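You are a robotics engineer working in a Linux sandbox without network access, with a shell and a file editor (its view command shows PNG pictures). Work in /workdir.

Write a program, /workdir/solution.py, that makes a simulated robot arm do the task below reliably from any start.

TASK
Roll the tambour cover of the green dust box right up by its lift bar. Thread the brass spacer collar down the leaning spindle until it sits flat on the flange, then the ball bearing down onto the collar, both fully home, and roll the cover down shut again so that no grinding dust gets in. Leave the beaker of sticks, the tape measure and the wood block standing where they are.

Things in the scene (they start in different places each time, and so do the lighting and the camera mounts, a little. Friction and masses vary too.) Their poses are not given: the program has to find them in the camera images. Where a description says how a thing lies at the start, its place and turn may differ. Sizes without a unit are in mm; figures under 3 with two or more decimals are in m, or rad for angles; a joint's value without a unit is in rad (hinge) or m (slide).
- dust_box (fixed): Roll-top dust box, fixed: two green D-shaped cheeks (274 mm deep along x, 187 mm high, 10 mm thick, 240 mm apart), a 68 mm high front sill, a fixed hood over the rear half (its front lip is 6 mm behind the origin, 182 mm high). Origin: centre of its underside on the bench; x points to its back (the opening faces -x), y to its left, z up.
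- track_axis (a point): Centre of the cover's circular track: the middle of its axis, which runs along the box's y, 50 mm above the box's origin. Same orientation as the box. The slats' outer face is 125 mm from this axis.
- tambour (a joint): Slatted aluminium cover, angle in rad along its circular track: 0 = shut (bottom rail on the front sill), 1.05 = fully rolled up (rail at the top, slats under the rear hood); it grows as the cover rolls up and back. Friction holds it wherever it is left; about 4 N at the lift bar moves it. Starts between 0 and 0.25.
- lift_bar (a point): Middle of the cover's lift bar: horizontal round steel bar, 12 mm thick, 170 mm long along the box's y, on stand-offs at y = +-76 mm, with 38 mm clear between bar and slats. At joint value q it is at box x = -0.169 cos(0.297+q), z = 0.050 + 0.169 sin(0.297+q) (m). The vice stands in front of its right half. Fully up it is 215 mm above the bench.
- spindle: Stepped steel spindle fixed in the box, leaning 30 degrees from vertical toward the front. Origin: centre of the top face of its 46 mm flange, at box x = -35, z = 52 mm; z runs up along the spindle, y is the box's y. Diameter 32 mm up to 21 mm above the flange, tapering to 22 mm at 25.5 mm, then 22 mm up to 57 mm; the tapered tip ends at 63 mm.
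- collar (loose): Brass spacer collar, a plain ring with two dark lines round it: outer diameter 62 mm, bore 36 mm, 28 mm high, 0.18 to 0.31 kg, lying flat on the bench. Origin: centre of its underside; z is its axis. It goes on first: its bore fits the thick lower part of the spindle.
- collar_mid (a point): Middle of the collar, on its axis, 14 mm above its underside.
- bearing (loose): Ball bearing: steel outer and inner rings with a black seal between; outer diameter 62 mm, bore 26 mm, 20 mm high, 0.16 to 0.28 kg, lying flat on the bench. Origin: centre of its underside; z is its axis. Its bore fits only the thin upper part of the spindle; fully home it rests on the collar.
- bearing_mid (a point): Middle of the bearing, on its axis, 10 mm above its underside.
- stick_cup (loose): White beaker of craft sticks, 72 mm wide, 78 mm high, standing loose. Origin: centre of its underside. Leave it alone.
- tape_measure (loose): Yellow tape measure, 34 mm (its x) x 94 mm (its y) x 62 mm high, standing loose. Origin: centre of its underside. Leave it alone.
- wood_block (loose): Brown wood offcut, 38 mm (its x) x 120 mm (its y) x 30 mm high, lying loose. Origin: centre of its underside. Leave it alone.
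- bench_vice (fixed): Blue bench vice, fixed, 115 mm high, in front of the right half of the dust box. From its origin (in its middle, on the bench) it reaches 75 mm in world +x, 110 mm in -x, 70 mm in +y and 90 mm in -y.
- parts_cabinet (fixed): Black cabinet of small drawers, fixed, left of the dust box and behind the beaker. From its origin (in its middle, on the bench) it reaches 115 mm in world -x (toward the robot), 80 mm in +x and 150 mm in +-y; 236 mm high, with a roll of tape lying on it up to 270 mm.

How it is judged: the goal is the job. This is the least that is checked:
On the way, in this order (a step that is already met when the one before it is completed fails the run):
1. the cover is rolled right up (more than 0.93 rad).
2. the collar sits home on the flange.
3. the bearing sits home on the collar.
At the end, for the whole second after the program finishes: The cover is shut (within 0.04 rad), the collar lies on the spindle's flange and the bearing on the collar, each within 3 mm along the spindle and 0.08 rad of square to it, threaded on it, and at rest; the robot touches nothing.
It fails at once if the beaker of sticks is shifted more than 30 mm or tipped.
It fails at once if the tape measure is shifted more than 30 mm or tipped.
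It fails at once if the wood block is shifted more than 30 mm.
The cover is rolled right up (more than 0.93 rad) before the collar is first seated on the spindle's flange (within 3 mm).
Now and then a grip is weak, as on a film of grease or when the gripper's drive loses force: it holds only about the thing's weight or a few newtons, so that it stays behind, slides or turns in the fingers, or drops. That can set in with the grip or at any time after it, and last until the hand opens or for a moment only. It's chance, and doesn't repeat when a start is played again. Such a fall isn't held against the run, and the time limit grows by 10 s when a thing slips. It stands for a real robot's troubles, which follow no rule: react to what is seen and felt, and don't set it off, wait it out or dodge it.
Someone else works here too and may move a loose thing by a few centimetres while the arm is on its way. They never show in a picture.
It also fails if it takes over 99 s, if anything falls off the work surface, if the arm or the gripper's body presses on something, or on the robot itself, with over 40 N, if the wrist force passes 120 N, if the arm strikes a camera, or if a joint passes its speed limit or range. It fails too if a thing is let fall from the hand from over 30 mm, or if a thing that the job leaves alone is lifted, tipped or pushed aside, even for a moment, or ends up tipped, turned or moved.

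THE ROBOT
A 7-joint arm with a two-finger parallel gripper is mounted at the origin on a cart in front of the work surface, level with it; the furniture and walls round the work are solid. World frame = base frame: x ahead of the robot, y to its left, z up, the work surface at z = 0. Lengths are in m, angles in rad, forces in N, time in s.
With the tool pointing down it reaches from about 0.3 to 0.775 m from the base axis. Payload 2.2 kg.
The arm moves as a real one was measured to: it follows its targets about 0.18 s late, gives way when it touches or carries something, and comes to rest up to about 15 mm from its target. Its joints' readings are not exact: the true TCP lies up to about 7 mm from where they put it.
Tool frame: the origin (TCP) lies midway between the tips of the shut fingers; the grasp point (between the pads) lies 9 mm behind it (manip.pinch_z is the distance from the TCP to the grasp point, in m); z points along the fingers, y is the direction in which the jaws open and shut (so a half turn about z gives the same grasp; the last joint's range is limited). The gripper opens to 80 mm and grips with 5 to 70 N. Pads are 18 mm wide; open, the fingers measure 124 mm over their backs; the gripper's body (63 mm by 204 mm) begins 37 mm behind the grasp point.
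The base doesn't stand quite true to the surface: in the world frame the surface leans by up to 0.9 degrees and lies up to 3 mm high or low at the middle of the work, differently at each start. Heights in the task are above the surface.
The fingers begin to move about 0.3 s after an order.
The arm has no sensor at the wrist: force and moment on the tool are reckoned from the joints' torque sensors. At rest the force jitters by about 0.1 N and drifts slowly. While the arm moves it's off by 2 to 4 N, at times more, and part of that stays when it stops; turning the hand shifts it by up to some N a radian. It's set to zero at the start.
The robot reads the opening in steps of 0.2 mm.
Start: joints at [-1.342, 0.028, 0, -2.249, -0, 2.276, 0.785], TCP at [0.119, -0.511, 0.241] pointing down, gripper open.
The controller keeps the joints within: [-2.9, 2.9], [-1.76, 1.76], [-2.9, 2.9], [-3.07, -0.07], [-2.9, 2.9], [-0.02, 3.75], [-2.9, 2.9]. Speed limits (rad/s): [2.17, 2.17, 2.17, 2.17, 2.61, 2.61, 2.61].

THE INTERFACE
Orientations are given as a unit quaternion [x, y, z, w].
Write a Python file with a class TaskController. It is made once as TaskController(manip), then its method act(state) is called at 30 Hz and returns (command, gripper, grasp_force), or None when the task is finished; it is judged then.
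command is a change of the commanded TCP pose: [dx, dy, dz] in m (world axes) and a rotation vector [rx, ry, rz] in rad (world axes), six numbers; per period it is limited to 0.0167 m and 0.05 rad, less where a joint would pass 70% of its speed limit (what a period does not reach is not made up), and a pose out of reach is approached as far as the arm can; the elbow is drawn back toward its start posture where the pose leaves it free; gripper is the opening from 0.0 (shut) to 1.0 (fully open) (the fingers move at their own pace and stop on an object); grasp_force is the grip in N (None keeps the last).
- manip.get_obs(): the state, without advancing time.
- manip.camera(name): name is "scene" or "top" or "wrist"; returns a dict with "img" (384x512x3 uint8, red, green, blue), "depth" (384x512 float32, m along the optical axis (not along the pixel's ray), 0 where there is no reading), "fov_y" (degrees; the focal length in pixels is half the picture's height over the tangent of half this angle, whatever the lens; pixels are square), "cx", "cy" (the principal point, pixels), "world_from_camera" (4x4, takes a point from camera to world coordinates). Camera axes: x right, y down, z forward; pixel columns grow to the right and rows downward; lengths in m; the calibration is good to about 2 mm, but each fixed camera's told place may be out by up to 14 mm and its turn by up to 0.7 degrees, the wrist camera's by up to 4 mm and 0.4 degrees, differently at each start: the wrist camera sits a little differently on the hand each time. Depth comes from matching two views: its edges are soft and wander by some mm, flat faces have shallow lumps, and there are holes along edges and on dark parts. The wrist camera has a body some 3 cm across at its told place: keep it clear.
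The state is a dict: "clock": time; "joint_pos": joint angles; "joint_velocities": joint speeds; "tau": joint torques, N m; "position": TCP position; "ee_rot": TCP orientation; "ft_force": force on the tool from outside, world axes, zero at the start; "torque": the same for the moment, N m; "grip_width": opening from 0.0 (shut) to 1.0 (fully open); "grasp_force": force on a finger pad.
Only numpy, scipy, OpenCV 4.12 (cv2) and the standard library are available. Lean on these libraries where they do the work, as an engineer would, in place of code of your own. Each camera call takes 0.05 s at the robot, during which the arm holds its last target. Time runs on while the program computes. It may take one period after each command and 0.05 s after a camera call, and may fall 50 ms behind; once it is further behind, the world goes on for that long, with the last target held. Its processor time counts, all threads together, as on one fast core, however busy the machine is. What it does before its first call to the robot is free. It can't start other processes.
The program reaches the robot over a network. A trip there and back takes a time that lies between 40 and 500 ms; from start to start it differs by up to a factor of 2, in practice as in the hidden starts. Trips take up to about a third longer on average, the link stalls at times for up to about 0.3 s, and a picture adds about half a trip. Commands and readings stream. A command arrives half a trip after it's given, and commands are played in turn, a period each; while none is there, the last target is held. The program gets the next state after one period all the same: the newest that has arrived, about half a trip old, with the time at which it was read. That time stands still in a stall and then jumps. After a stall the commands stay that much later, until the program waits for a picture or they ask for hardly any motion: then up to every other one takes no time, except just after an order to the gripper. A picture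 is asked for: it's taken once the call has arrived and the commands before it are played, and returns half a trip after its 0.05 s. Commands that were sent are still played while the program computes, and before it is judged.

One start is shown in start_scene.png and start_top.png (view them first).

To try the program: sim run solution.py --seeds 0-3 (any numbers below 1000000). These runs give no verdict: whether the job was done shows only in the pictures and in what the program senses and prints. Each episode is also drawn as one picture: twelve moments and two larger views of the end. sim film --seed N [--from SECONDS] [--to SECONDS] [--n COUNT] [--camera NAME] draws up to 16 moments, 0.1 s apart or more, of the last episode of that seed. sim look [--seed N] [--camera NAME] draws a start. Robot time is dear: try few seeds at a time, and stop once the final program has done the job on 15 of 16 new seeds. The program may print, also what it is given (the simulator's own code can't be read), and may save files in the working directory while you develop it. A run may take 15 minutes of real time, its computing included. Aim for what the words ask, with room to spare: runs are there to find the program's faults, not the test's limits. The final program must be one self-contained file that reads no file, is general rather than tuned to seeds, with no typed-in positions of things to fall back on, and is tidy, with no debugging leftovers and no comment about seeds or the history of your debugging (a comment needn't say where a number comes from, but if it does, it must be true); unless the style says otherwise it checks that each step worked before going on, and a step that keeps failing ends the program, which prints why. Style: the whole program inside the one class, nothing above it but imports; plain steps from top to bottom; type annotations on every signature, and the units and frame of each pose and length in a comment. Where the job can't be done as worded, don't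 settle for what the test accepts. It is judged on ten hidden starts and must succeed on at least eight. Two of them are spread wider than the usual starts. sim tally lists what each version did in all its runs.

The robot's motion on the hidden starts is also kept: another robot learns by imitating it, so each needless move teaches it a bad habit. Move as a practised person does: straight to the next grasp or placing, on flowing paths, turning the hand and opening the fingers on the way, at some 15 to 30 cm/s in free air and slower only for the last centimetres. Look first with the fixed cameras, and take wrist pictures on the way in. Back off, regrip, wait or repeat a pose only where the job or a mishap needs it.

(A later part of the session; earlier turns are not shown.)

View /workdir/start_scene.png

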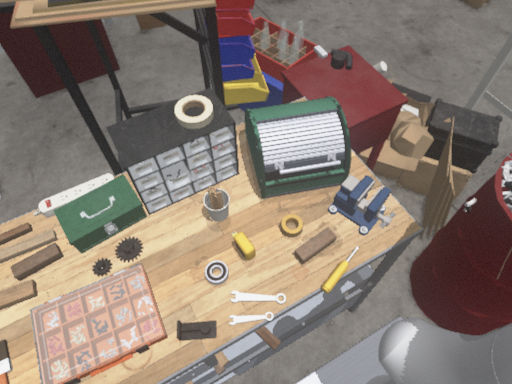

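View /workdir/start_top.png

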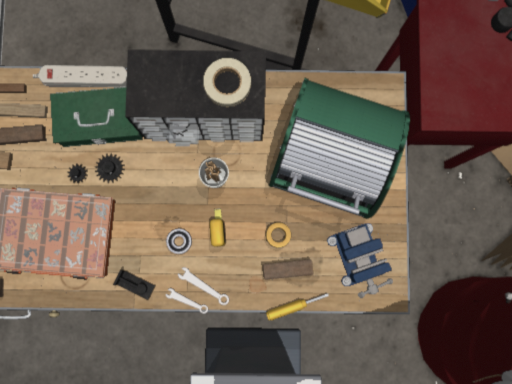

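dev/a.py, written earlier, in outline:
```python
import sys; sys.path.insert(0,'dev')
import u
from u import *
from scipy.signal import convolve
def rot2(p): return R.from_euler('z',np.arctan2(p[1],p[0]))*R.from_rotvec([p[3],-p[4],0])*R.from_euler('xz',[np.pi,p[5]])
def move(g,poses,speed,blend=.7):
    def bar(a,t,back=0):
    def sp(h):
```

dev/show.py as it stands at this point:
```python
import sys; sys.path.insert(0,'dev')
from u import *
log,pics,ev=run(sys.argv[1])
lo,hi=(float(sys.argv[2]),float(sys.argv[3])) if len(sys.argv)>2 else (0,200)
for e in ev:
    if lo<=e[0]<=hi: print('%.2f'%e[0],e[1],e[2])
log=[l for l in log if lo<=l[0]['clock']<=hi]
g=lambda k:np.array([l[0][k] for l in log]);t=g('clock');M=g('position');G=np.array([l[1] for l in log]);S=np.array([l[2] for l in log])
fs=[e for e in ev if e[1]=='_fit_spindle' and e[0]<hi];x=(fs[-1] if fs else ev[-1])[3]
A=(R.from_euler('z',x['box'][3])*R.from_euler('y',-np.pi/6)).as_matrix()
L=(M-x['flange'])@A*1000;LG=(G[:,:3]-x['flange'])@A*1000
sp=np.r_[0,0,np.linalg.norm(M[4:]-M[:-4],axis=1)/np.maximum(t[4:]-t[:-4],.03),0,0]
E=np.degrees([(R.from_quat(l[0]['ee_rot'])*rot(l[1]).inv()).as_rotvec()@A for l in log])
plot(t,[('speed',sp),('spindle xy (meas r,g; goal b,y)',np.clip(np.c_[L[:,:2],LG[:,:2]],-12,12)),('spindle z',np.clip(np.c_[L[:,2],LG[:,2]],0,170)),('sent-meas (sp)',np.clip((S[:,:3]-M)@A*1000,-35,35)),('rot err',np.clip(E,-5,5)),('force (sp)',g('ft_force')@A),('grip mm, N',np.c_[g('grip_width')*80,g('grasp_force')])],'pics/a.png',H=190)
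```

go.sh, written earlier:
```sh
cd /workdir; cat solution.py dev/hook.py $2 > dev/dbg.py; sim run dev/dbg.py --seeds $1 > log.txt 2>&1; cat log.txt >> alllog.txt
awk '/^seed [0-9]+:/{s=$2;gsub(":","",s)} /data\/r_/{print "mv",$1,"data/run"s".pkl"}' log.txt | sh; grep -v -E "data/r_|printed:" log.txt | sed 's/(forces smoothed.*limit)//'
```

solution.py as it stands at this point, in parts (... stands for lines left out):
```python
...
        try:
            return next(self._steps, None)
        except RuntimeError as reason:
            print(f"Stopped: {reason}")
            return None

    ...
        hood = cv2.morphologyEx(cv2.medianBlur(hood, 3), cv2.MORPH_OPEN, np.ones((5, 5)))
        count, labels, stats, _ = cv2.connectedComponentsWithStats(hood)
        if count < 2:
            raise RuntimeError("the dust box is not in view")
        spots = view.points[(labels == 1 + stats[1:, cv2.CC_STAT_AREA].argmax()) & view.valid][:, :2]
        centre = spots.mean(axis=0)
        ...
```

```bash
cd /workdir; cat > solution.py <<'E'
from collections import deque
from typing import Any, Callable, Generator, NamedTuple, Optional, Sequence, Union

import cv2
import numpy as np
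from scipy.optimize import least_squares
from scipy.signal import convolve
from scipy.spatial.transform import Rotation


class TaskController:
    """Opens the dust box, threads the collar and the bearing on its spindle and shuts it.

    Units: lengths in m, angles in rad, forces in N, times in s.
    Frames:
      world  the robot's base frame; meant wherever no other frame is named.
      bench  the world frame with z measured from the bench top.
      box    origin on the cover's track axis; x to the box's back, y to its left, z up.
      tool   origin at the TCP; z along the fingers, y along the jaws, the camera at +x.
    A pose is [x, y, z, roll, pitch, spin]: the TCP in the world, then the hand's turn relative
    to the upright plane through the base and the TCP. From straight down, pitch leans the
    fingers away from the base and roll to the left; spin turns the camera anticlockwise, seen
    from above, from the far side of the hand.
    Every step that moves is a generator that yields one order per control period.
    """

    class Ring(NamedTuple):
        name: str
        bore: float  # radius of the bore, m
        height: float  # m
        seat: float  # its underside above the flange when home, m along the spindle
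        grip: float  # fingertips above its underside when gripped, m
        brass: bool

    class View(NamedTuple):
        points: np.ndarray  # a point per pixel, m, world (bench once levelled)
        valid: np.ndarray  # pixels that have a depth
        hsv: np.ndarray
        projection: np.ndarray  # 3x4, from the frame of the points to pixels
        camera: np.ndarray  # 4x4, world from camera, m

    class Mishap(Exception):
        """A step did not work and may be tried again."""

    Order = tuple[np.ndarray, float, float]
    Steps = Generator[Order, None, Any]

    # The collar is gripped high so that the spindle's tip stops short of the palm.
    COLLAR = Ring("collar", bore=0.018, height=0.028, seat=0.0, grip=0.018, brass=True)
    BEARING = Ring("bearing", bore=0.013, height=0.020, seat=0.028, grip=0.006, brass=False)
    RING_RADIUS = 0.031  # m
    UP, SHUT = 1.05, 0.0  # the cover's end stops, rad
    BAR_RADIUS = 0.169  # lift bar from the track axis, m
    BAR_PHASE = 0.297  # lift bar above the horizontal when shut, rad
    FLANGE = np.array([-0.035, 0.0, 0.002])  # centre of the flange's top face, m, box
    LEAN = np.radians(30.0)  # spindle from the vertical, rad
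    TIP = 0.063  # spindle's tip above the flange, m along the spindle
    GATE = 0.145  # a ring held this far up the axis does not hide the spindle, m
    # Corners of boxes round the fingertips, fingers, body, camera and wrist, m, tool.
    HAND = np.array([[[-0.010, -0.056, -0.020], [0.010, 0.056, 0.0]],
                     [[-0.011, -0.063, -0.046], [0.011, 0.063, -0.020]],
                     [[-0.032, -0.103, -0.130], [0.032, 0.103, -0.046]],
                     [[0.0, -0.020, -0.130], [0.097, 0.025, -0.074]],
                     [[-0.060, -0.060, -0.300], [0.060, 0.060, -0.130]]])
    SPAN = 0.080  # full opening of the jaws, m
    PERIOD = 1 / 30  # s
    FAST = 0.27  # speed in free air, m/s
    TURN = 1.1  # rad/s
    TRIES = 4

    def __init__(self, manip: Any) -> None:
        cv2.setNumThreads(1)
        self._manip = manip
        self._state: dict[str, Any] = {}
        self._goal = np.zeros(6)  # pose the hand should have
        self._sent = np.zeros(6)  # pose that the commands sent so far add up to
        self._error = np.zeros(6)  # smoothed miss of the goal, as a pose difference
        self._trim = np.zeros(6)  # its integral, as a pose difference
        self._trail: deque = deque(maxlen=30)  # recent (time, goal) rows
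        self._last_clock = -1.0  # s
        self._opening = 1.0  # share of the span
        self._force = 30.0  # N
        self._way_out: list[np.ndarray] = []  # poses that clear what was last let go
        self._mount = np.eye(4)  # tool from wrist camera as told, m
        self._mount_error = np.zeros(3)  # told less true place of that camera, m, tool
        self._box = np.zeros(4)  # origin of the box frame (m, world) and its yaw (rad)
        self._cover = 0.0  # the cover's angle, rad
        self._flange = np.zeros(3)  # centre of the flange's top face, m, world
        self._clutter = np.zeros((0, 3))  # points on all that stands on the bench, m, bench
        self._places: dict[str, np.ndarray] = {}  # where each ring lies, (x, y) in m, world
        self._steps = self._job()

    def act(self, state: dict[str, Any]) -> Optional[Order]:
        self._state = state
        try:
            return next(self._steps, None)
        except self.Mishap as reason:
            print(f"Stopped: {reason}")
            return None

    # ---------------------------------------------------------------- the job

    def _job(self) -> Steps:
        self._goal = self._sent = self._pose()
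        self._calibrate_wrist()
        self._survey()
        yield from self._insist("opening the cover", self._roll_cover, self.UP)
        yield from self._insist("fitting the collar", self._install, self.COLLAR)
        yield from self._insist("fitting the bearing", self._install, self.BEARING)
        yield from self._insist("shutting the cover", self._roll_cover, self.SHUT)
        yield from self._move(self._way_out[:1], 0.15)
        print("Done: collar and bearing are home and the cover is shut.")

    def _insist(self, title: str, step: Callable[[Any], Steps], target: Any) -> Steps:
        """Runs a step until it works; ends the program if it keeps failing."""
        for _ in range(self.TRIES):
            try:
                return (yield from step(target))
            except self.Mishap as reason:
                print(f"At {self._state['clock']:.1f} s, {title}: {reason}")
                yield from self._hold(0.2)
        raise self.Mishap(f"{title} failed {self.TRIES} times")

    def _survey(self) -> None:
        """Finds the box, the cover's angle, the rings and the clutter with the fixed cameras."""
        views = [self._levelled(self._look(name))[0] for name in ("scene", "top")]
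        boxes = [self._find_box(view) for view in views]
        self._box = np.mean(boxes, axis=0)
        bar = self._bar_points(views[0].points[views[0].valid], boxes[0])
        if len(bar):
            self._cover = float(np.clip(self._bar_angle(np.median(bar, axis=0)), 0.0, 0.25))
        clouds = []
        for view, box in zip(views, boxes):
            shift = np.append(self._box[:2] - box[:2], 0.0)  # makes the cameras agree, m
            clouds.append(view.points[view.valid & (view.points[..., 2] > 0.012)] + shift)
            for ring in (self.COLLAR, self.BEARING):
                place = None if ring.name in self._places else self._find_ring(view, ring)
                if place is not None:
                    self._places[ring.name] = place + shift[:2]
        self._clutter = self._standing(np.vstack(clouds))

    def _roll_cover(self, end: float) -> Steps:
        """Takes the lift bar and rolls the cover against its stop at the angle `end`."""
        side, low_pitch = self._plan_bar_grip()

        def on_bar(angle: float, radius: float) -> np.ndarray:
            pitch = np.interp(angle, [self.SHUT, self.UP], [low_pitch, 0.12])
            return self._bar_pose(angle, radius, side, pitch)

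        # Come in along the fingers, with a look at the bar on the way.
        yield from self._fly([self._backed(on_bar(self._cover, self.BAR_RADIUS), 0.065)], 0.5)
        view = self._look("wrist")
        if self._cover < 0.5:
            self._refit_box(view)
        self._cover, radius = self._bar_centre(view)
        grasp = on_bar(self._cover, radius)
        yield from self._take(grasp, width=0.012, force=30.0)

        # Follow the track to a little past the stop: the arm's give takes up the rest.
        past = end + np.copysign(0.10, end - self.UP / 2)
        arc = [on_bar(angle, radius) for angle in [*np.linspace(self._cover, end, 13)[1:], past]]
        yield from self._move(arc, [0.16] * 11 + [0.08, 0.06], blend=0.5, track=False,
                              until=lambda: abs(self._width() - 0.012) > 0.008)
        yield from self._hold(0.2, track=False)
        yield from self._release(0.5)
        self._way_out = [self._backed(self._goal, 0.06)]
        self._cover, _ = self._bar_centre(self._look("wrist"))
        if abs(self._cover - past) > 0.10 + (0.05 if end == self.UP else 0.03):
            raise self.Mishap(f"the cover stopped at {self._cover:.2f} rad")

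    def _install(self, ring: Ring) -> Steps:
        """Brings a ring from the bench to its seat on the spindle."""
        source = yield from self._pick(ring)
        held, axis = yield from self._carry(ring, source)
        yield from self._thread(ring, held, axis)

    def _pick(self, ring: Ring) -> Steps:
        """Grips a ring from above; returns the pose of the grasp."""
        place = self._places[ring.name]
        spin = self._plan_ring_grip(ring, place, self._clutter, np.pi)
        hover = np.array([*place, ring.height + 0.06, 0.0, 0.0, spin])
        start = (self._way_out or [self._goal])[-1]
        yield from self._fly([self._overhead(hover, start), hover], 1.0)
        view, plane = self._levelled(self._look("wrist"))
        place = self._find_ring(view, ring, place)
        if place is None:
            raise self.Mishap("it is not where it was seen")
        origin, _, _ = self._fit_ring(view.points[view.valid], ring, np.append(place, 0.0), np.array([0, 0, 1.0]))
        grasp = np.array([*origin[:2], plane @ [*origin[:2], 1.0] + ring.grip, 0.0, 0.0, spin])
        yield from self._take(grasp, width=2 * self.RING_RADIUS, force=60.0)
        return grasp

    def _carry(self, ring: Ring, source: np.ndarray) -> Steps:
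        if ring is self.COLLAR:
            self._flange = self._from_box(self.FLANGE)
        held, axis = np.array([0.0, 0.0, ring.grip]), np.array([0.0, 0.0, -1.0])
        gate = self._spindle_pose(self.GATE, held, axis)
        if not (yield from self._move([self._overhead(source, gate), gate], self.FAST, until=lambda: self._width() < 0.05)):
            raise self.Mishap("it slipped out of the fingers")
        view = self._look("wrist")
        points = view.points[view.valid]
        local = self._to_tool(points, view)
        held, axis, _ = self._fit_ring(local[np.abs(local[:, 1]) < 0.028], ring, held, axis)
        self._fit_spindle(points, ring)
        return held, axis

    def _thread(self, ring: Ring, held: np.ndarray, axis: np.ndarray) -> Steps:
        path = [self._spindle_pose(h, held, axis) for h in (0.115, self.TIP + 0.02, self.TIP - 0.005, ring.seat - 0.004)]
        pressed = self._pressed(14.0)
        yield from self._move(path, [0.15, 0.09, 0.035, 0.05], blend=0.5, until=pressed)
        yield from self._hold(0.3)
        yield from self._release(1.0)
        view = self._look("wrist")
        up = self._spindle_axis()
        self._fit_ring(view.points[view.valid], ring, self._flange + up * ring.seat, up)
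        self._way_out = [self._spindle_pose(0.17, held, axis)]

    # ---------------------------------------------------------------- planning

    def _plan_bar_grip(self) -> tuple[float, float]:
        """Where to take the bar (y in m, box) and the hand's pitch when it is down (rad)."""
        x, y, z = self._to_box(self._clutter, self._box).T
        near = self._clutter[(np.hypot(x, z) > 0.19) & (np.abs(x + 0.27) < 0.12) & (np.abs(y) < 0.2)]

        def merit(option: tuple[float, float]) -> float:
            room = self._clearance(self._bar_pose(self.SHUT, self.BAR_RADIUS, *option), near)
            return min(room, 0.035) - 0.05 * abs(option[0]) + 0.02 * option[1]

        sides, pitches = (-0.04, -0.02, 0.0, 0.02, 0.04), (0.25, 0.35, 0.45)
        return max(((side, pitch) for side in sides for pitch in pitches), key=merit)

    def _plan_ring_grip(self, ring: Ring, place: np.ndarray, clutter: np.ndarray, wish: float) -> float:
        """The spin nearest `wish` that keeps the hand at `place` (x, y) clear of `clutter`."""
        reach = np.linalg.norm(clutter[:, :2] - place, axis=1)
        near = clutter[(reach > 0.043) & (reach < 0.15)]

        def merit(spin: float) -> float:
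            room = self._clearance(np.array([*place, ring.grip, 0.0, 0.0, spin]), near)
            return min(room, 0.028) - 0.004 * abs(spin - wish)

        return max(np.radians(np.arange(20, 191, 10)), key=merit)

    def _clearance(self, pose: np.ndarray, points: np.ndarray) -> float:
        """Distance from the open hand at `pose` to the nearest point, negative inside it, m."""
        local = ((points - pose[:3]) @ self._rotation(pose).as_matrix())[:, None]
        gap = np.maximum(self.HAND[:, 0] - local, local - self.HAND[:, 1])
        distance = np.linalg.norm(np.maximum(gap, 0), axis=2) + np.minimum(gap.max(axis=2), 0)
        return float(distance.min(initial=1.0))

    def _overhead(self, low: np.ndarray, far: np.ndarray) -> np.ndarray:
        """The pose over `low` from which the straight line to the pose `far` clears the clutter."""
        line = far[:2] - low[:2]
        length = max(np.linalg.norm(line), 1e-3)
        offset = self._clutter[:, :2] - low[:2]
        along, aside = offset @ line / length, offset @ [-line[1], line[0]] / length
        height = max(low[2] + 0.015, 0.08)
        # Radius swept and TCP height needed over an obstacle (m): fingers with a ring, then body.
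        for radius, over in ((0.08, 0.06), (0.125, -0.01)):
            lead = np.sqrt(np.maximum(radius ** 2 - aside ** 2, 0))
            met = (lead > 0) & (along + lead > 0) & (along - lead < 0.8 * length)
            share = np.maximum(along - lead, 0)[met] / length
            needed = (self._clutter[met, 2] + over - share * far[2]) / (1 - share)
            height = needed.max(initial=height)
        return np.r_[low[:2], min(height, 0.21), low[3:]]

    def _bar_pose(self, angle: float, radius: float, side: float, pitch: float) -> np.ndarray:
        """The pose that holds the bar at y = `side` (box), `radius` from the track axis."""
        phase = angle + self.BAR_PHASE
        bar = self._from_box(np.array([-radius * np.cos(phase), side, radius * np.sin(phase)]))
        skew = self._box[3] - np.arctan2(bar[1], bar[0])
        spin = np.pi / 2 + np.arctan(np.tan(skew) * np.cos(pitch))
        return self._backed(np.array([*bar, 0.0, pitch, spin]), -0.011)

    def _spindle_pose(self, height: float, held: np.ndarray, axis: np.ndarray) -> np.ndarray:
        """The pose that puts the underside of a held ring on the spindle's axis at `height`.

        `held` and `axis` are that underside's centre and the ring's axis in the tool frame.
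        The camera is on the near side, away from the raised cover. The wrist is almost
        straight here and a sideways lean would swing it round, so the play in the bore
        takes up part of that lean.
        """
        centre = self._flange + self._spindle_axis() * height
        skew = self._box[3] - np.arctan2(centre[1], centre[0])
        roll = self.LEAN * np.sin(skew)
        roll -= np.clip(roll - np.clip(roll, -0.03, 0.03), -0.05, 0.05)
        pitch = self.LEAN * np.cos(skew) - np.arctan2(axis[0], -axis[2])
        pose = np.array([*centre, roll, pitch, np.pi + skew - np.clip(skew, 0.0, 0.06)])
        pose[:3] -= self._rotation(pose).apply(held)
        return pose

    # ---------------------------------------------------------------- seeing

    def _look(self, name: str) -> View:
        """Takes a picture and turns its depth into world points."""
        shot = self._manip.camera(name)
        depth, camera = shot["depth"], np.array(shot["world_from_camera"])
        focal = len(depth) / 2 / np.tan(np.radians(shot["fov_y"]) / 2)  # pixels
        lens = np.array([[focal, 0, shot["cx"]], [0, focal, shot["cy"]], [0, 0, 1]])
        turn, eye = camera[:3, :3], camera[:3, 3]
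        if name == "wrist":
            eye = eye - turn @ self._mount[:3, :3].T @ self._mount_error
        rows, columns = np.indices(depth.shape, dtype=np.float32, sparse=True)
        points = cv2.transform(cv2.merge([depth * columns, depth * rows, depth]),
                               np.column_stack([turn @ np.linalg.inv(lens), eye]))
        hsv = cv2.cvtColor(shot["img"], cv2.COLOR_RGB2HSV)
        projection = lens @ np.column_stack([turn.T, -turn.T @ eye])
        return self.View(points, depth > 0, hsv, projection, camera)

    def _calibrate_wrist(self) -> None:
        """Measures the error in the wrist camera's told place on three faces of the open pads."""
        view = self._look("wrist")
        tool = np.eye(4)
        tool[:3, :3], tool[:3, 3] = self._rotation(self._goal).as_matrix(), self._goal[:3]
        self._mount = np.linalg.inv(tool) @ view.camera
        points = self._to_tool(view.points[view.valid], view)
        points = points[np.abs(points[:, 2]) < 0.04]
        flank_x, back_z = 0.0087, -0.0178  # a pad's side and rear faces, m, tool
        for _ in range(4):
            x, y, z = (points - self._mount_error).T
            out = np.abs(y) - self.SPAN / 2
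            flank = (abs(x - flank_x) < 0.005) & (abs(out - 0.006) < 0.003) & (abs(z + 0.012) < 0.004)
            back = (abs(x) < 0.005) & (abs(out - 0.004) < 0.002) & (abs(z - back_z) < 0.006)
            inner = (abs(x) < 0.005) & (abs(out) < 0.005) & (abs(z + 0.011) < 0.004)
            faces = [x[flank] - flank_x, y[inner & (y > 0)], y[inner & (y < 0)], z[back] - back_z]
            if min(map(len, faces)) < 10:
                break
            along, left, right, deep = map(np.median, faces)
            self._mount_error = self._mount_error + [along, (left + right) / 2, deep]

    def _levelled(self, view: View) -> tuple[View, np.ndarray]:
        """The view in the bench frame, and the bench top as world z = plane @ (x, y, 1)."""
        points = view.points[::4, ::4][view.valid[::4, ::4]].astype(float)
        points = points[(np.abs(points[:, 2]) < 0.04) & self._in_reach(points)]
        if len(points) < 200:
            raise self.Mishap("the bench is not in view")
        basis = np.column_stack([points[:, :2], np.ones(len(points))])
        plane = np.array([0.0, 0.0, np.median(points[:, 2])])
        for band in (0.012, 0.007, 0.004, 0.003):
            flat = np.abs(points[:, 2] - basis @ plane) < band
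            plane = np.linalg.lstsq(basis[flat], points[flat, 2], rcond=None)[0]
        shear = np.eye(4)
        shear[2, [0, 1, 3]] = -plane
        return view._replace(points=cv2.transform(view.points, shear[:3]),
                             projection=view.projection @ np.linalg.inv(shear)), plane

    @staticmethod
    def _in_reach(points: np.ndarray) -> np.ndarray:
        """Which points lie ahead of the robot, near enough for the hand to touch."""
        return (points[:, 0] > 0.25) & (np.hypot(points[:, 0], points[:, 1]) < 0.88)

    def _standing(self, points: np.ndarray) -> np.ndarray:
        """The points (bench) on things that stand on the bench, thinned to one per 6 mm cube."""
        points = points[(points[:, 2] > 0.012) & (points[:, 2] < 0.29) & self._in_reach(points)]
        cubes = np.round(points / 0.006).astype(np.int64) @ [1 << 20, 1 << 10, 1]
        return points[np.unique(cubes, return_index=True)[1]]

    def _find_box(self, view: View) -> np.ndarray:
        """The box frame (origin, yaw) in a levelled view, starting from the green hood."""
        height = view.points[..., 2]
        green = (cv2.inRange(view.hsv, (50, 50, 12), (100, 255, 255)) > 0) & view.valid
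        hood = cv2.medianBlur((green & (height > 0.15) & (height < 0.2)).astype(np.uint8), 3)
        hood = cv2.morphologyEx(hood, cv2.MORPH_OPEN, np.ones((5, 5)))
        count, labels, stats, _ = cv2.connectedComponentsWithStats(hood)
        if count < 2:
            raise self.Mishap("the dust box is not in view")
        largest = 1 + stats[1:, cv2.CC_STAT_AREA].argmax()
        spots = view.points[(labels == largest) & view.valid][:, :2]
        centre = spots.mean(axis=0)
        back = np.linalg.eigh(np.cov(spots.T))[1][:, 0]
        back *= np.sign(back @ centre)
        box = np.array([*(centre - 0.035 * back), 0.05, np.arctan2(back[1], back[0])])
        points = view.points[view.valid & (height > 0.1) & (height < 0.2)]
        paint = view.points[green & (height > 0.12) & (height < 0.2)]
        for band in (0.04, 0.012):
            box = self._fit_drum(points, box, band)
            x, y, _ = self._to_box(paint, box).T
            middle = np.percentile(y[(np.abs(y) < 0.19) & (np.abs(x) < 0.14)], [2, 98]).mean()
            box[:2] += middle * np.array([-np.sin(box[3]), np.cos(box[3])])
        return box

    def _refit_box(self, view: View) -> None:
        """Corrects the box frame with a close view of the slats."""
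        points = view.points[::4, ::4][view.valid[::4, ::4]]
        for band in (0.025, 0.005):
            self._box = self._fit_drum(points, self._box, band)

    def _fit_drum(self, points: np.ndarray, box: np.ndarray, band: float) -> np.ndarray:
        """Shifts and turns a box frame onto the points within `band` of its slats and hood."""

        def off_drum(local: np.ndarray) -> np.ndarray:
            radius = np.interp(local[:, 0], [0.002, 0.01], [0.1245, 0.132])
            return np.hypot(local[:, 0], local[:, 2]) - radius

        def moved(step: np.ndarray) -> np.ndarray:
            return box + [step[0] * np.cos(box[3]), step[0] * np.sin(box[3]), step[1], step[2]]

        local = self._to_box(points, box)
        on_drum = (abs(off_drum(local)) < band) & (abs(local[:, 1]) < 0.1) & (local[:, 2] > 0.07)
        step, _ = self._fit(lambda s, near: off_drum(self._to_box(near, moved(s))),
                            np.zeros(3), points[on_drum], 0.002, "the cover")
        return moved(step)

    def _bar_points(self, points: np.ndarray, box: np.ndarray) -> np.ndarray:
        """The points on the path of the lift bar's middle part, as (x, z) in the box frame."""
        local = self._to_box(points, box)
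        local = local[np.abs(local[:, 1]) < 0.055][:, [0, 2]]
        on_path = np.abs(np.linalg.norm(local, axis=1) - self.BAR_RADIUS) < 0.016
        return local[on_path & (np.abs(self._bar_angle(local.T) - self.UP / 2) < 0.65)]

    def _bar_angle(self, bar: np.ndarray) -> np.ndarray:
        """The cover's angle when the lift bar is at `bar`, (x, z) in the box frame."""
        return np.arctan2(bar[1], -bar[0]) - self.BAR_PHASE

    def _bar_centre(self, view: View) -> tuple[float, float]:
        """The cover's angle and the bar's distance from the track axis, from a wrist view."""
        points = view.points[::2, ::2][view.valid[::2, ::2]]
        bar = self._bar_points(self._without_fingers(points, view), self._box)
        if len(bar) < 30:
            raise self.Mishap("the lift bar is not in view")
        face = np.median(bar, axis=0)
        sight = face - self._to_box(view.camera[:3, 3], self._box)[[0, 2]]
        centre, _ = self._fit(lambda c, near: np.linalg.norm(near - c, axis=1) - 0.006,
                              face + 0.005 * sight / np.linalg.norm(sight), bar, 0.0005, "the bar")
        return float(self._bar_angle(centre)), float(np.linalg.norm(centre))

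    def _find_ring(self, view: View, ring: Ring, near: Optional[np.ndarray] = None) -> Optional[np.ndarray]:
        """Where a ring lies flat in a levelled view, (x, y); sought round `near` if given."""
        if near is None:
            corner, size, cell = np.array([0.2, -0.55]), (240, 440), 0.0025
        else:
            corner, size, cell = near - 0.15, (150, 150), 0.002
        # Redraw the picture as seen from above, at the height of the ring's top face.
        grid = [[cell, 0, corner[0]], [0, cell, corner[1]], [0, 0, ring.height], [0, 0, 1]]
        height, valid, hue, saturation = (
            cv2.warpPerspective(layer.astype(np.float32), view.projection @ grid, size,
                                flags=cv2.INTER_NEAREST | cv2.WARP_INVERSE_MAP)
            for layer in (view.points[..., 2], view.valid, view.hsv[..., 0], view.hsv[..., 1]))
        level = np.where(valid, np.clip(1.3 - 1.6 * np.abs(height / ring.height - 1), 0, 1), 0.4)
        yellow = (saturation > 80) & (hue > 8) & (hue < 45)
        span = np.arange(-int(0.045 / cell), int(0.045 / cell) + 1) * cell
        radius = np.hypot(*np.meshgrid(span, span))

        def share(layer: np.ndarray, inner: float, outer: float) -> np.ndarray:
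            band = ((radius >= inner) & (radius <= outer)).astype(np.float32)
            return cv2.filter2D(layer.astype(np.float32), -1, band / band.sum())

        # A face of the right height and colour, with a hole in it and nothing round it.
        score = (share(level * (yellow == ring.brass), ring.bore + 0.002, self.RING_RADIUS - 0.002)
                 - 0.5 * share(level, 0.0, ring.bore - 0.004) - share(level, 0.036, 0.043))
        _, best, _, spot = cv2.minMaxLoc(score)
        return corner + cell * np.array(spot) if best > 0.5 else None

    def _fit_ring(self, points: np.ndarray, ring: Ring, origin: np.ndarray,
                  axis: np.ndarray) -> tuple[np.ndarray, np.ndarray, float]:
        """Refines a ring's underside centre and axis, in the frame of the points.

        Also returns the share of the points near it that lie on it.
        """
        profile = np.array([[ring.bore, 0.003], [ring.bore, ring.height],
                            [self.RING_RADIUS, ring.height], [self.RING_RADIUS, 0.003]])
        points = points[np.linalg.norm(points - origin - axis * ring.height / 2, axis=1) < 0.042]
        points = points[(points - origin) @ axis > 0.004]
        across = np.linalg.svd(axis[None])[2][1:]

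        def tipped(step: np.ndarray) -> np.ndarray:
            up = axis + step[3:] @ across / self.RING_RADIUS
            return up / np.linalg.norm(up)

        def off_ring(step: np.ndarray, near: np.ndarray) -> np.ndarray:
            return self._off_profile(near, origin + step[:3], tipped(step), profile)

        step, _ = self._fit(off_ring, np.zeros(5), points, 0.003, f"the {ring.name}")
        step, match = self._fit(off_ring, step, points, 0.0007, f"the {ring.name}")
        return origin + step[:3], tipped(step), match

    def _fit_spindle(self, points: np.ndarray, ring: Ring) -> float:
        """Corrects the flange's place with points on the spindle and on the seat of `ring`."""
        lower = ([[0.023, 0.0], [0.016, 0.0], [0.016, 0.021], [0.011, 0.0255]] if ring.seat == 0
                 else [[0.026, ring.seat], [0.011, ring.seat]])
        profile = np.array(lower + [[0.011, 0.057], [0.007, self.TIP], [0.0, self.TIP]])
        flange, axis = self._flange, self._spindle_axis()
        points = points[np.linalg.norm(points - flange - axis * 0.035, axis=1) < 0.065]
        for band in (0.025, 0.008, 0.003):
            close = self._off_profile(points, flange, axis, profile) < band
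            above = (points - flange) @ axis > ring.seat + band / 2 - 0.005
            flange, match = self._fit(lambda f, near: self._off_profile(near, f, axis, profile),
                                      flange, points[close & above], band / 6, "the spindle")
        self._flange = flange
        return match

    def _fit(self, misfit: Callable[[np.ndarray, np.ndarray], np.ndarray], guess: np.ndarray,
             points: np.ndarray, noise: float, what: str) -> tuple[np.ndarray, float]:
        """Robust fit of a shape to points; also returns the share of them within 1.5 mm."""
        if len(points) < 30:
            raise self.Mishap(f"{what} is not in view")
        sample = points[::len(points) // 600 + 1]
        fit = least_squares(lambda step: misfit(guess + step, sample), np.zeros(len(guess)),
                            loss="soft_l1", f_scale=noise, x_scale=0.005, ftol=1e-3, max_nfev=15)
        return guess + fit.x, float(np.mean(np.abs(fit.fun) < 0.0015))

    @staticmethod
    def _off_profile(points: np.ndarray, origin: np.ndarray, axis: np.ndarray,
                     profile: np.ndarray) -> np.ndarray:
        """Distances (m) to a turned part whose outline is the (radius, height) line `profile`."""
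        along = (points - origin) @ axis
        flat = np.linalg.norm(points - origin - np.outer(along, axis), axis=1) + 1j * along
        corners = profile @ [1, 1j]
        offset, edge = flat - corners[:-1, None], np.diff(corners)[:, None]
        return np.abs(offset - np.clip((offset / edge).real, 0, 1) * edge).min(axis=0)

    def _without_fingers(self, points: np.ndarray, view: View) -> np.ndarray:
        """The points of a wrist view that are not on the fingers."""
        x, y, z = self._to_tool(points, view).T
        return points[(np.abs(x) > 0.018) | (np.abs(y) < self._width() / 2 - 0.003) | (z > 0.008)]

    # ---------------------------------------------------------------- frames

    @staticmethod
    def _to_box(points: np.ndarray, box: np.ndarray) -> np.ndarray:
        """World points in the box frame given by `box` (origin, yaw)."""
        return (points - box[:3]) @ Rotation.from_rotvec([0, 0, box[3]]).as_matrix()

    def _from_box(self, point: np.ndarray) -> np.ndarray:
        """A point of the box frame in the world."""
        return self._box[:3] + Rotation.from_rotvec([0, 0, self._box[3]]).apply(point)

    def _to_tool(self, points: np.ndarray, view: View) -> np.ndarray:
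        """World points in the tool frame as it was when a wrist view was taken."""
        tool = view.camera @ np.linalg.inv(self._mount)
        return (points - tool[:3, 3]) @ tool[:3, :3]

    def _spindle_axis(self) -> np.ndarray:
        """Unit vector up the spindle, world."""
        return Rotation.from_euler("yz", [-self.LEAN, self._box[3]]).apply([0, 0, 1])

    def _backed(self, pose: np.ndarray, distance: float) -> np.ndarray:
        """A pose drawn back along the fingers by `distance`."""
        return np.r_[pose[:3] - self._rotation(pose).apply([0, 0, distance]), pose[3:]]

    @staticmethod
    def _rotation(pose: np.ndarray) -> Rotation:
        """World from tool at a pose."""
        return (Rotation.from_rotvec([0, 0, np.arctan2(pose[1], pose[0])])
                * Rotation.from_rotvec([pose[3], -pose[4], 0])
                * Rotation.from_euler("xz", [np.pi, pose[5]]))

    def _pose(self) -> np.ndarray:
        """The hand's pose as the robot reads it."""
        position = self._state["position"]
        hand = (Rotation.from_rotvec([0, 0, -np.arctan2(position[1], position[0])])
                * Rotation.from_quat(self._state["ee_rot"]))
        lean = Rotation.align_vectors([hand.apply([0, 0, 1])], [[0, 0, -1]])[0]
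        ahead = (lean.inv() * hand).apply([1, 0, 0])
        spin = np.unwrap([self._goal[5], np.arctan2(ahead[1], ahead[0])])[1]
        return np.r_[position, lean.as_rotvec()[:2] * [1, -1], spin]

    # ---------------------------------------------------------------- gripping

    def _width(self) -> float:
        """The opening of the jaws, m."""
        return self._state["grip_width"] * self.SPAN

    def _pressed(self, limit: float) -> Callable[[], bool]:
        """A test of whether the push back along the fingers has grown by `limit` (N) from now."""
        back, rest = self._rotation(self._goal).apply([0, 0, -1]), self._state["ft_force"]
        return lambda: (self._state["ft_force"] - rest) @ back > limit

    def _take(self, grasp: np.ndarray, width: float, force: float) -> Steps:
        """Moves in to the pose `grasp` and grips a thing `width` thick with `force`."""
        opening, pressed = self._opening, self._pressed(15.0)

        def touched() -> bool:
            return pressed() or self._state["grasp_force"] > 4.0

        def there() -> bool:
            return touched() or np.linalg.norm(self._state["position"] - grasp[:3]) < 0.004

        path = [self._backed(grasp, 0.035), self._backed(grasp, 0.012), grasp]
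        yield from self._move(path, [0.15, 0.1, 0.05], blend=0.5, until=touched)
        yield from self._hold(1.0, until=there)
        trouble = "the fingers met something on the way in"
        if np.linalg.norm(self._state["position"] - grasp[:3]) < 0.007:
            yield from self._grip(force)
            if abs(self._width() - width) < 0.003:
                return
            trouble = f"the jaws closed to {self._width() * 1000:.0f} mm"
        yield from self._release(opening)
        self._way_out = [self._backed(self._goal, 0.05)]
        raise self.Mishap(trouble)

    def _grip(self, force: float) -> Steps:
        """Closes the jaws with `force` until they stop."""
        self._opening, self._force = 0.0, force
        moving, widths = self._width() - 0.004, {}  # m; widths by the time they were read

        def stopped() -> bool:
            widths[self._state["clock"]] = self._width()
            recent = list(widths.values())[-3:]
            return len(recent) == 3 and np.ptp(recent) < 0.0003

        yield from self._hold(1.5, until=lambda: self._width() < moving)
        yield from self._hold(1.5, track=False, until=stopped)

    def _release(self, opening: float) -> Steps:
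        """Stops pushing and opens the jaws to `opening`, a share of their span."""
        self._opening = opening
        yield from self._move([self._pose()], 0.2, blend=0.2, track=False)
        yield from self._hold(1.5, track=False,
                              until=lambda: self._state["grip_width"] > opening - 0.12)

    # ---------------------------------------------------------------- moving

    def _fly(self, poses: list[np.ndarray], opening: float) -> Steps:
        """Leaves the last place and goes through `poses` in one sweep, setting the jaws on the way."""
        path = self._path(self._way_out + poses, self.FAST, blend=0.7)
        self._way_out = []
        for index, pose in enumerate(path):
            if index >= len(path) // 2:
                self._opening = opening
            yield self._order(pose, track=True)

    def _move(self, poses: list[np.ndarray], speed: Union[float, Sequence[float]],
              blend: float = 0.7, track: bool = True,
              until: Callable[[], bool] = lambda: False) -> Steps:
        """Goes through `poses`; returns False if `until` cut the move short."""
        for pose in self._path(poses, speed, blend):
            if until():
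                return False
            yield self._order(pose, track)
        return True

    def _hold(self, time: float, track: bool = True,
              until: Callable[[], bool] = lambda: False) -> Steps:
        """Keeps the goal for `time`, or until `until` is met."""
        for _ in range(round(time / self.PERIOD)):
            if until():
                return
            yield self._order(self._goal, track)

    def _path(self, poses: list[np.ndarray], speed: Union[float, Sequence[float]],
              blend: float) -> np.ndarray:
        """A pose per period through `poses` at `speed` (m/s, or one for each leg).

        The start, the corners and the stop are each rounded over the time `blend`.
        """
        knots = np.array([self._goal, *poses])
        legs = np.diff(knots, axis=0)
        spans = np.maximum(np.linalg.norm(legs[:, :3], axis=1) / speed,
                           np.linalg.norm(legs[:, 3:], axis=1) / self.TURN)
        ticks = np.r_[0, np.cumsum(spans)] / self.PERIOD
        window = np.hanning(round(blend / self.PERIOD) + 2)[1:-1, None]
        samples = np.arange(2 - len(window), ticks[-1] + len(window))
        straight = np.column_stack([np.interp(samples, ticks, column) for column in knots.T])
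        return convolve(straight, window / window.sum(), "valid", "direct")

    def _order(self, goal: np.ndarray, track: bool) -> Order:
        """The order for one period toward the pose `goal`.

        With `track`, the arm's sag and stiction are trimmed out. Its lag is not an error,
        so the reading is compared with the nearest goal of 0.24 to 0.4 s earlier.
        """
        clock = self._state["clock"]
        now = max(clock, self._trail[-1][0] + self.PERIOD) if self._trail else clock
        self._trail.append((now, *goal))
        if track and clock > self._last_clock:
            times, *columns = np.array(self._trail).T
            earlier = clock - np.linspace(0.24, 0.4, 30)
            misses = np.column_stack([np.interp(earlier, times, c) for c in columns]) - self._pose()
            miss = np.concatenate([part[np.linalg.norm(part, axis=1).argmin()]
                                   for part in (misses[:, :3], misses[:, 3:])])
            limit = np.repeat([0.007, 0.025], 3)  # m, rad
            self._error += 0.4 * (np.clip(miss, -limit, limit) - self._error)
            self._trim += 2.5 * self.PERIOD * self._error
        target = goal + self._trim + 0.5 * self._error
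        turn = self._rotation(target) * self._rotation(self._sent).inv()
        command = np.r_[target[:3] - self._sent[:3], turn.as_rotvec()]
        self._goal, self._sent, self._last_clock = goal, target, clock
        return command, self._opening, self._force
E
python3 - <<'E'
s=open('/workdir/solution.py').read()
s=s.replace("""        yield from self._fly([self._backed(on_bar(self._cover, self.BAR_RADIUS), 0.065)], 0.5)
""","""        path = [self._backed(on_bar(self._cover, self.BAR_RADIUS), 0.065)]
        if self._goal[5] > 0.75 * np.pi:  # From the spindle, swing out round the raised bar.
            turn = (self._goal[3:] + path[0][3:]) / 2
            path.insert(0, np.r_[self._from_box(np.array([-0.11, side, 0.21])), turn])
        yield from self._fly(path, 0.5)
""")
open('/workdir/solution.py','w').write(s)
E
bash dev/go.sh 0-1; python3 dev/show.py 1;  python3 dev/show.py 0
```

View /workdir/pics/a.png

```text
seed 0: ran (43.14 s)
  peaks : {'wrist_N': 17.23, 'joint_speed': 0.4}
    Done: collar and bearing are home and the cover is shut.
seed 1: ran (42.45 s, 0.05 s of it while the program computed)
  peaks : {'wrist_N': 18.66, 'joint_speed': 0.49}
    Done: collar and bearing are home and the cover is shut.
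seed 0 drawn, picture: /workdir/pics/film_16_0.png
seed 1 drawn, picture: /workdir/pics/film_16_1.png
2 run
0.00 _find_ring _ collar -> [0.485 0.16 ] 
0.00 _find_ring _ bearing -> [0.5225 0.2675] 
0.00 _survey  -> None ([ 0.709  -0.139   0.0494 -0.0923], 0.0486, [-0.0013 -0.0021 -0.0001])
0.00 _plan_bar_grip  -> (0.0000, 0.4500) 
3.30 _refit_box _ -> None ([ 0.7122 -0.1393  0.0541 -0.0957], 0.0486)
3.30 _bar_centre _ -> (0.0748, 0.1698) 
5.42 _grip 30.0000 -> None 
5.42 _take [ 0.5592 -0.1251  0.1058  0.      0.4265  1.6843] -> None 
8.11 _release 0.5000 -> None 
8.11 _bar_centre _ -> (1.0463, 0.1672) 
8.11 _roll_cover 1.0500 -> None 
8.11 _plan_ring_grip collar [0.4767 0.1665] _ 3.1416 -> 2.2689 
10.93 _find_ring _ collar [0.4767 0.1665] -> [0.4807 0.1585] 
10.93 _fit_ring _ collar [0.4807 0.1585 0.    ] [0. 0. 1.] -> ([0.4854 0.1571 0.0001], [ 0.0002 -0.0001  1.    ], 0.9615) 
13.04 _grip 60.0000 -> None 
13.04 _take [0.4854 0.1571 0.0215 0.     0.     2.2689] -> None 
13.04 _pick collar -> [0.4854 0.1571 0.0215 0.     0.     2.2689] 
15.53 _fit_ring _ collar [0.    0.    0.018] [ 0.  0. -1.] -> ([0.0046 0.0002 0.02  ], [-0.0003 -0.0017 -1.    ], 0.9845) 
15.53 _fit_spindle _ collar -> 0.9257 [ 0.6767 -0.1472  0.0562]
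15.53 _carry collar [0.4854 0.1571 0.0215 0.     0.     2.2689] -> ([0.0046 0.0002 0.02  ], [-0.0003 -0.0017 -1.    ]) 
19.63 _release 1.0000 -> None 
19.63 _fit_ring _ collar [ 0.6767 -0.1472  0.0562] [-0.4977  0.0478  0.866 ] -> ([ 0.6682 -0.1442  0.0573], [ 0.0158 -0.1073  0.9941], 0.2733) 
19.63 _thread collar [0.0046 0.0002 0.02  ] [-0.0003 -0.0017 -1.    ] -> None 
19.63 _install collar -> None 
19.63 _plan_ring_grip bearing [0.5142 0.274 ] _ 3.1416 -> 1.3963 
23.32 _find_ring _ bearing [0.5142 0.274 ] -> [0.5242 0.27  ] 
23.32 _fit_ring _ bearing [0.5242 0.27   0.    ] [0. 0. 1.] -> ([ 0.5245  0.2657 -0.0004], [-0.0003 -0.0041  1.    ], 0.9484) 
25.46 _grip 60.0000 -> None 
25.46 _take [0.5245 0.2657 0.0092 0.     0.     1.3963] -> None 
25.46 _pick bearing -> [0.5245 0.2657 0.0092 0.     0.     1.3963] 
28.59 _fit_ring _ bearing [0.    0.    0.006] [ 0.  0. -1.] -> ([0.0006 0.0001 0.0074], [-0.0008 -0.0038 -1.    ], 0.9795) 
28.59 _fit_spindle _ bearing -> 0.8149 [ 0.6722 -0.1468  0.0645]
28.59 _carry bearing [0.5245 0.2657 0.0092 0.     0.     1.3963] -> ([0.0006 0.0001 0.0074], [-0.0008 -0.0038 -1.    ]) 
32.07 _release 1.0000 -> None 
32.07 _fit_ring _ bearing [ 0.6582 -0.1455  0.0888] [-0.4977  0.0478  0.866 ] -> ([ 0.6558 -0.1476  0.0848], [-0.2444 -0.1245  0.9617], 0.2085) 
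32.07 _thread bearing [0.0006 0.0001 0.0074] [-0.0008 -0.0038 -1.    ] -> None 
32.07 _install bearing -> None 
32.07 _plan_bar_grip  -> (0.0000, 0.4500) 
34.91 _bar_centre _ -> (1.0498, 0.1673) 
37.05 _grip 30.0000 -> None 
37.05 _take [ 0.6765 -0.136   0.2064  0.      0.1201  1.6728] -> None 
39.82 _release 0.5000 -> None 
39.82 _bar_centre _ -> (-0.0042, 0.1706) 
39.82 _roll_cover 0.0000 -> None 
0.00 _find_ring _ collar -> [0.61 0.26] 
0.00 _find_ring _ bearing -> [0.5   0.155] 
0.00 _survey  -> None ([ 0.7076 -0.1815  0.0507 -0.3223], 0.1828, [-0.0015  0.0022 -0.001 ])
0.00 _plan_bar_grip  -> (-0.0200, 0.4500) 
3.25 _refit_box _ -> None ([ 0.7105 -0.1825  0.0557 -0.3087], 0.1828)
3.25 _bar_centre _ -> (0.1981, 0.1690) 
5.37 _grip 30.0000 -> None 
5.37 _take [ 0.5668 -0.1575  0.1258  0.      0.3877  1.5358] -> None 
7.93 _release 0.5000 -> None 
7.93 _bar_centre _ -> (1.0470, 0.1678) 
7.93 _roll_cover 1.0500 -> None 
7.93 _plan_ring_grip collar [0.6199 0.2601] _ 3.1416 -> 2.6180 
11.18 _find_ring _ collar [0.6199 0.2601] -> [0.6239 0.2621] 
11.18 _fit_ring _ collar [0.6239 0.2621 0.    ] [0. 0. 1.] -> ([0.6294 0.2618 0.0001], [0.0022 0.0026 1.    ], 0.9645) 
13.26 _grip 60.0000 -> None 
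13.26 _take [0.6294 0.2618 0.0261 0.     0.     2.618 ] -> None 
13.26 _pick collar -> [0.6294 0.2618 0.0261 0.     0.     2.618 ] 
16.15 _fit_ring _ collar [0.    0.    0.018] [ 0.  0. -1.] -> ([ 0.003  -0.0004  0.0193], [ 0.0161  0.0029 -0.9999], 0.9849) 
16.15 _fit_spindle _ collar -> 0.9551 [ 0.6798 -0.1668  0.0586]
16.15 _carry collar [0.6294 0.2618 0.0261 0.     0.     2.618 ] -> ([ 0.003  -0.0004  0.0193], [ 0.0161  0.0029 -0.9999]) 
20.21 _release 1.0000 -> None 
20.21 _fit_ring _ collar [ 0.6798 -0.1668  0.0586] [-0.4764  0.1519  0.866 ] -> ([ 0.6724 -0.163   0.0596], [ 0.0081 -0.0569  0.9983], 0.2900) 
20.21 _thread collar [ 0.003  -0.0004  0.0193] [ 0.0161  0.0029 -0.9999] -> None 
20.21 _install collar -> None 
20.21 _plan_ring_grip bearing [0.5099 0.1551] _ 3.1416 -> 2.4435 
23.23 _find_ring _ bearing [0.5099 0.1551] -> [0.5139 0.1551] 
23.23 _fit_ring _ bearing [0.5139 0.1551 0.    ] [0. 0. 1.] -> ([ 0.5181  0.1534 -0.0005], [-0.0013 -0.0007  1.    ], 0.9375) 
26.14 _grip 60.0000 -> None 
26.14 _take [0.5181 0.1534 0.0129 0.     0.     2.4435] -> None 
26.14 _pick bearing -> [0.5181 0.1534 0.0129 0.     0.     2.4435] 
28.72 _fit_ring _ bearing [0.    0.    0.006] [ 0.  0. -1.] -> ([ 0.0065 -0.0005  0.0033], [ 0.0063 -0.0021 -1.    ], 0.9747) 
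28.72 _fit_spindle _ bearing -> 0.8534 [ 0.6793 -0.1665  0.0583]
28.72 _carry bearing [0.5181 0.1534 0.0129 0.     0.     2.4435] -> ([ 0.0065 -0.0005  0.0033], [ 0.0063 -0.0021 -1.    ]) 
32.57 _release 1.0000 -> None 
32.57 _fit_ring _ bearing [ 0.6659 -0.1622  0.0826] [-0.4764  0.1519  0.866 ] -> ([ 0.6646 -0.1625  0.0816], [-0.4873  0.1575  0.8589], 0.6504) 
32.57 _thread bearing [ 0.0065 -0.0005  0.0033] [ 0.0063 -0.0021 -1.    ] -> None 
32.57 _install bearing -> None 
32.57 _plan_bar_grip  -> (-0.0200, 0.4500) 
35.54 _bar_centre _ -> (1.0494, 0.1681) 
37.72 _grip 30.0000 -> None 
37.72 _take [ 0.6701 -0.1905  0.2086  0.      0.1202  1.5393] -> None 
40.48 _release 0.5000 -> None 
40.48 _bar_centre _ -> (-0.0046, 0.1697) 
40.48 _roll_cover 0.0000 -> None
```

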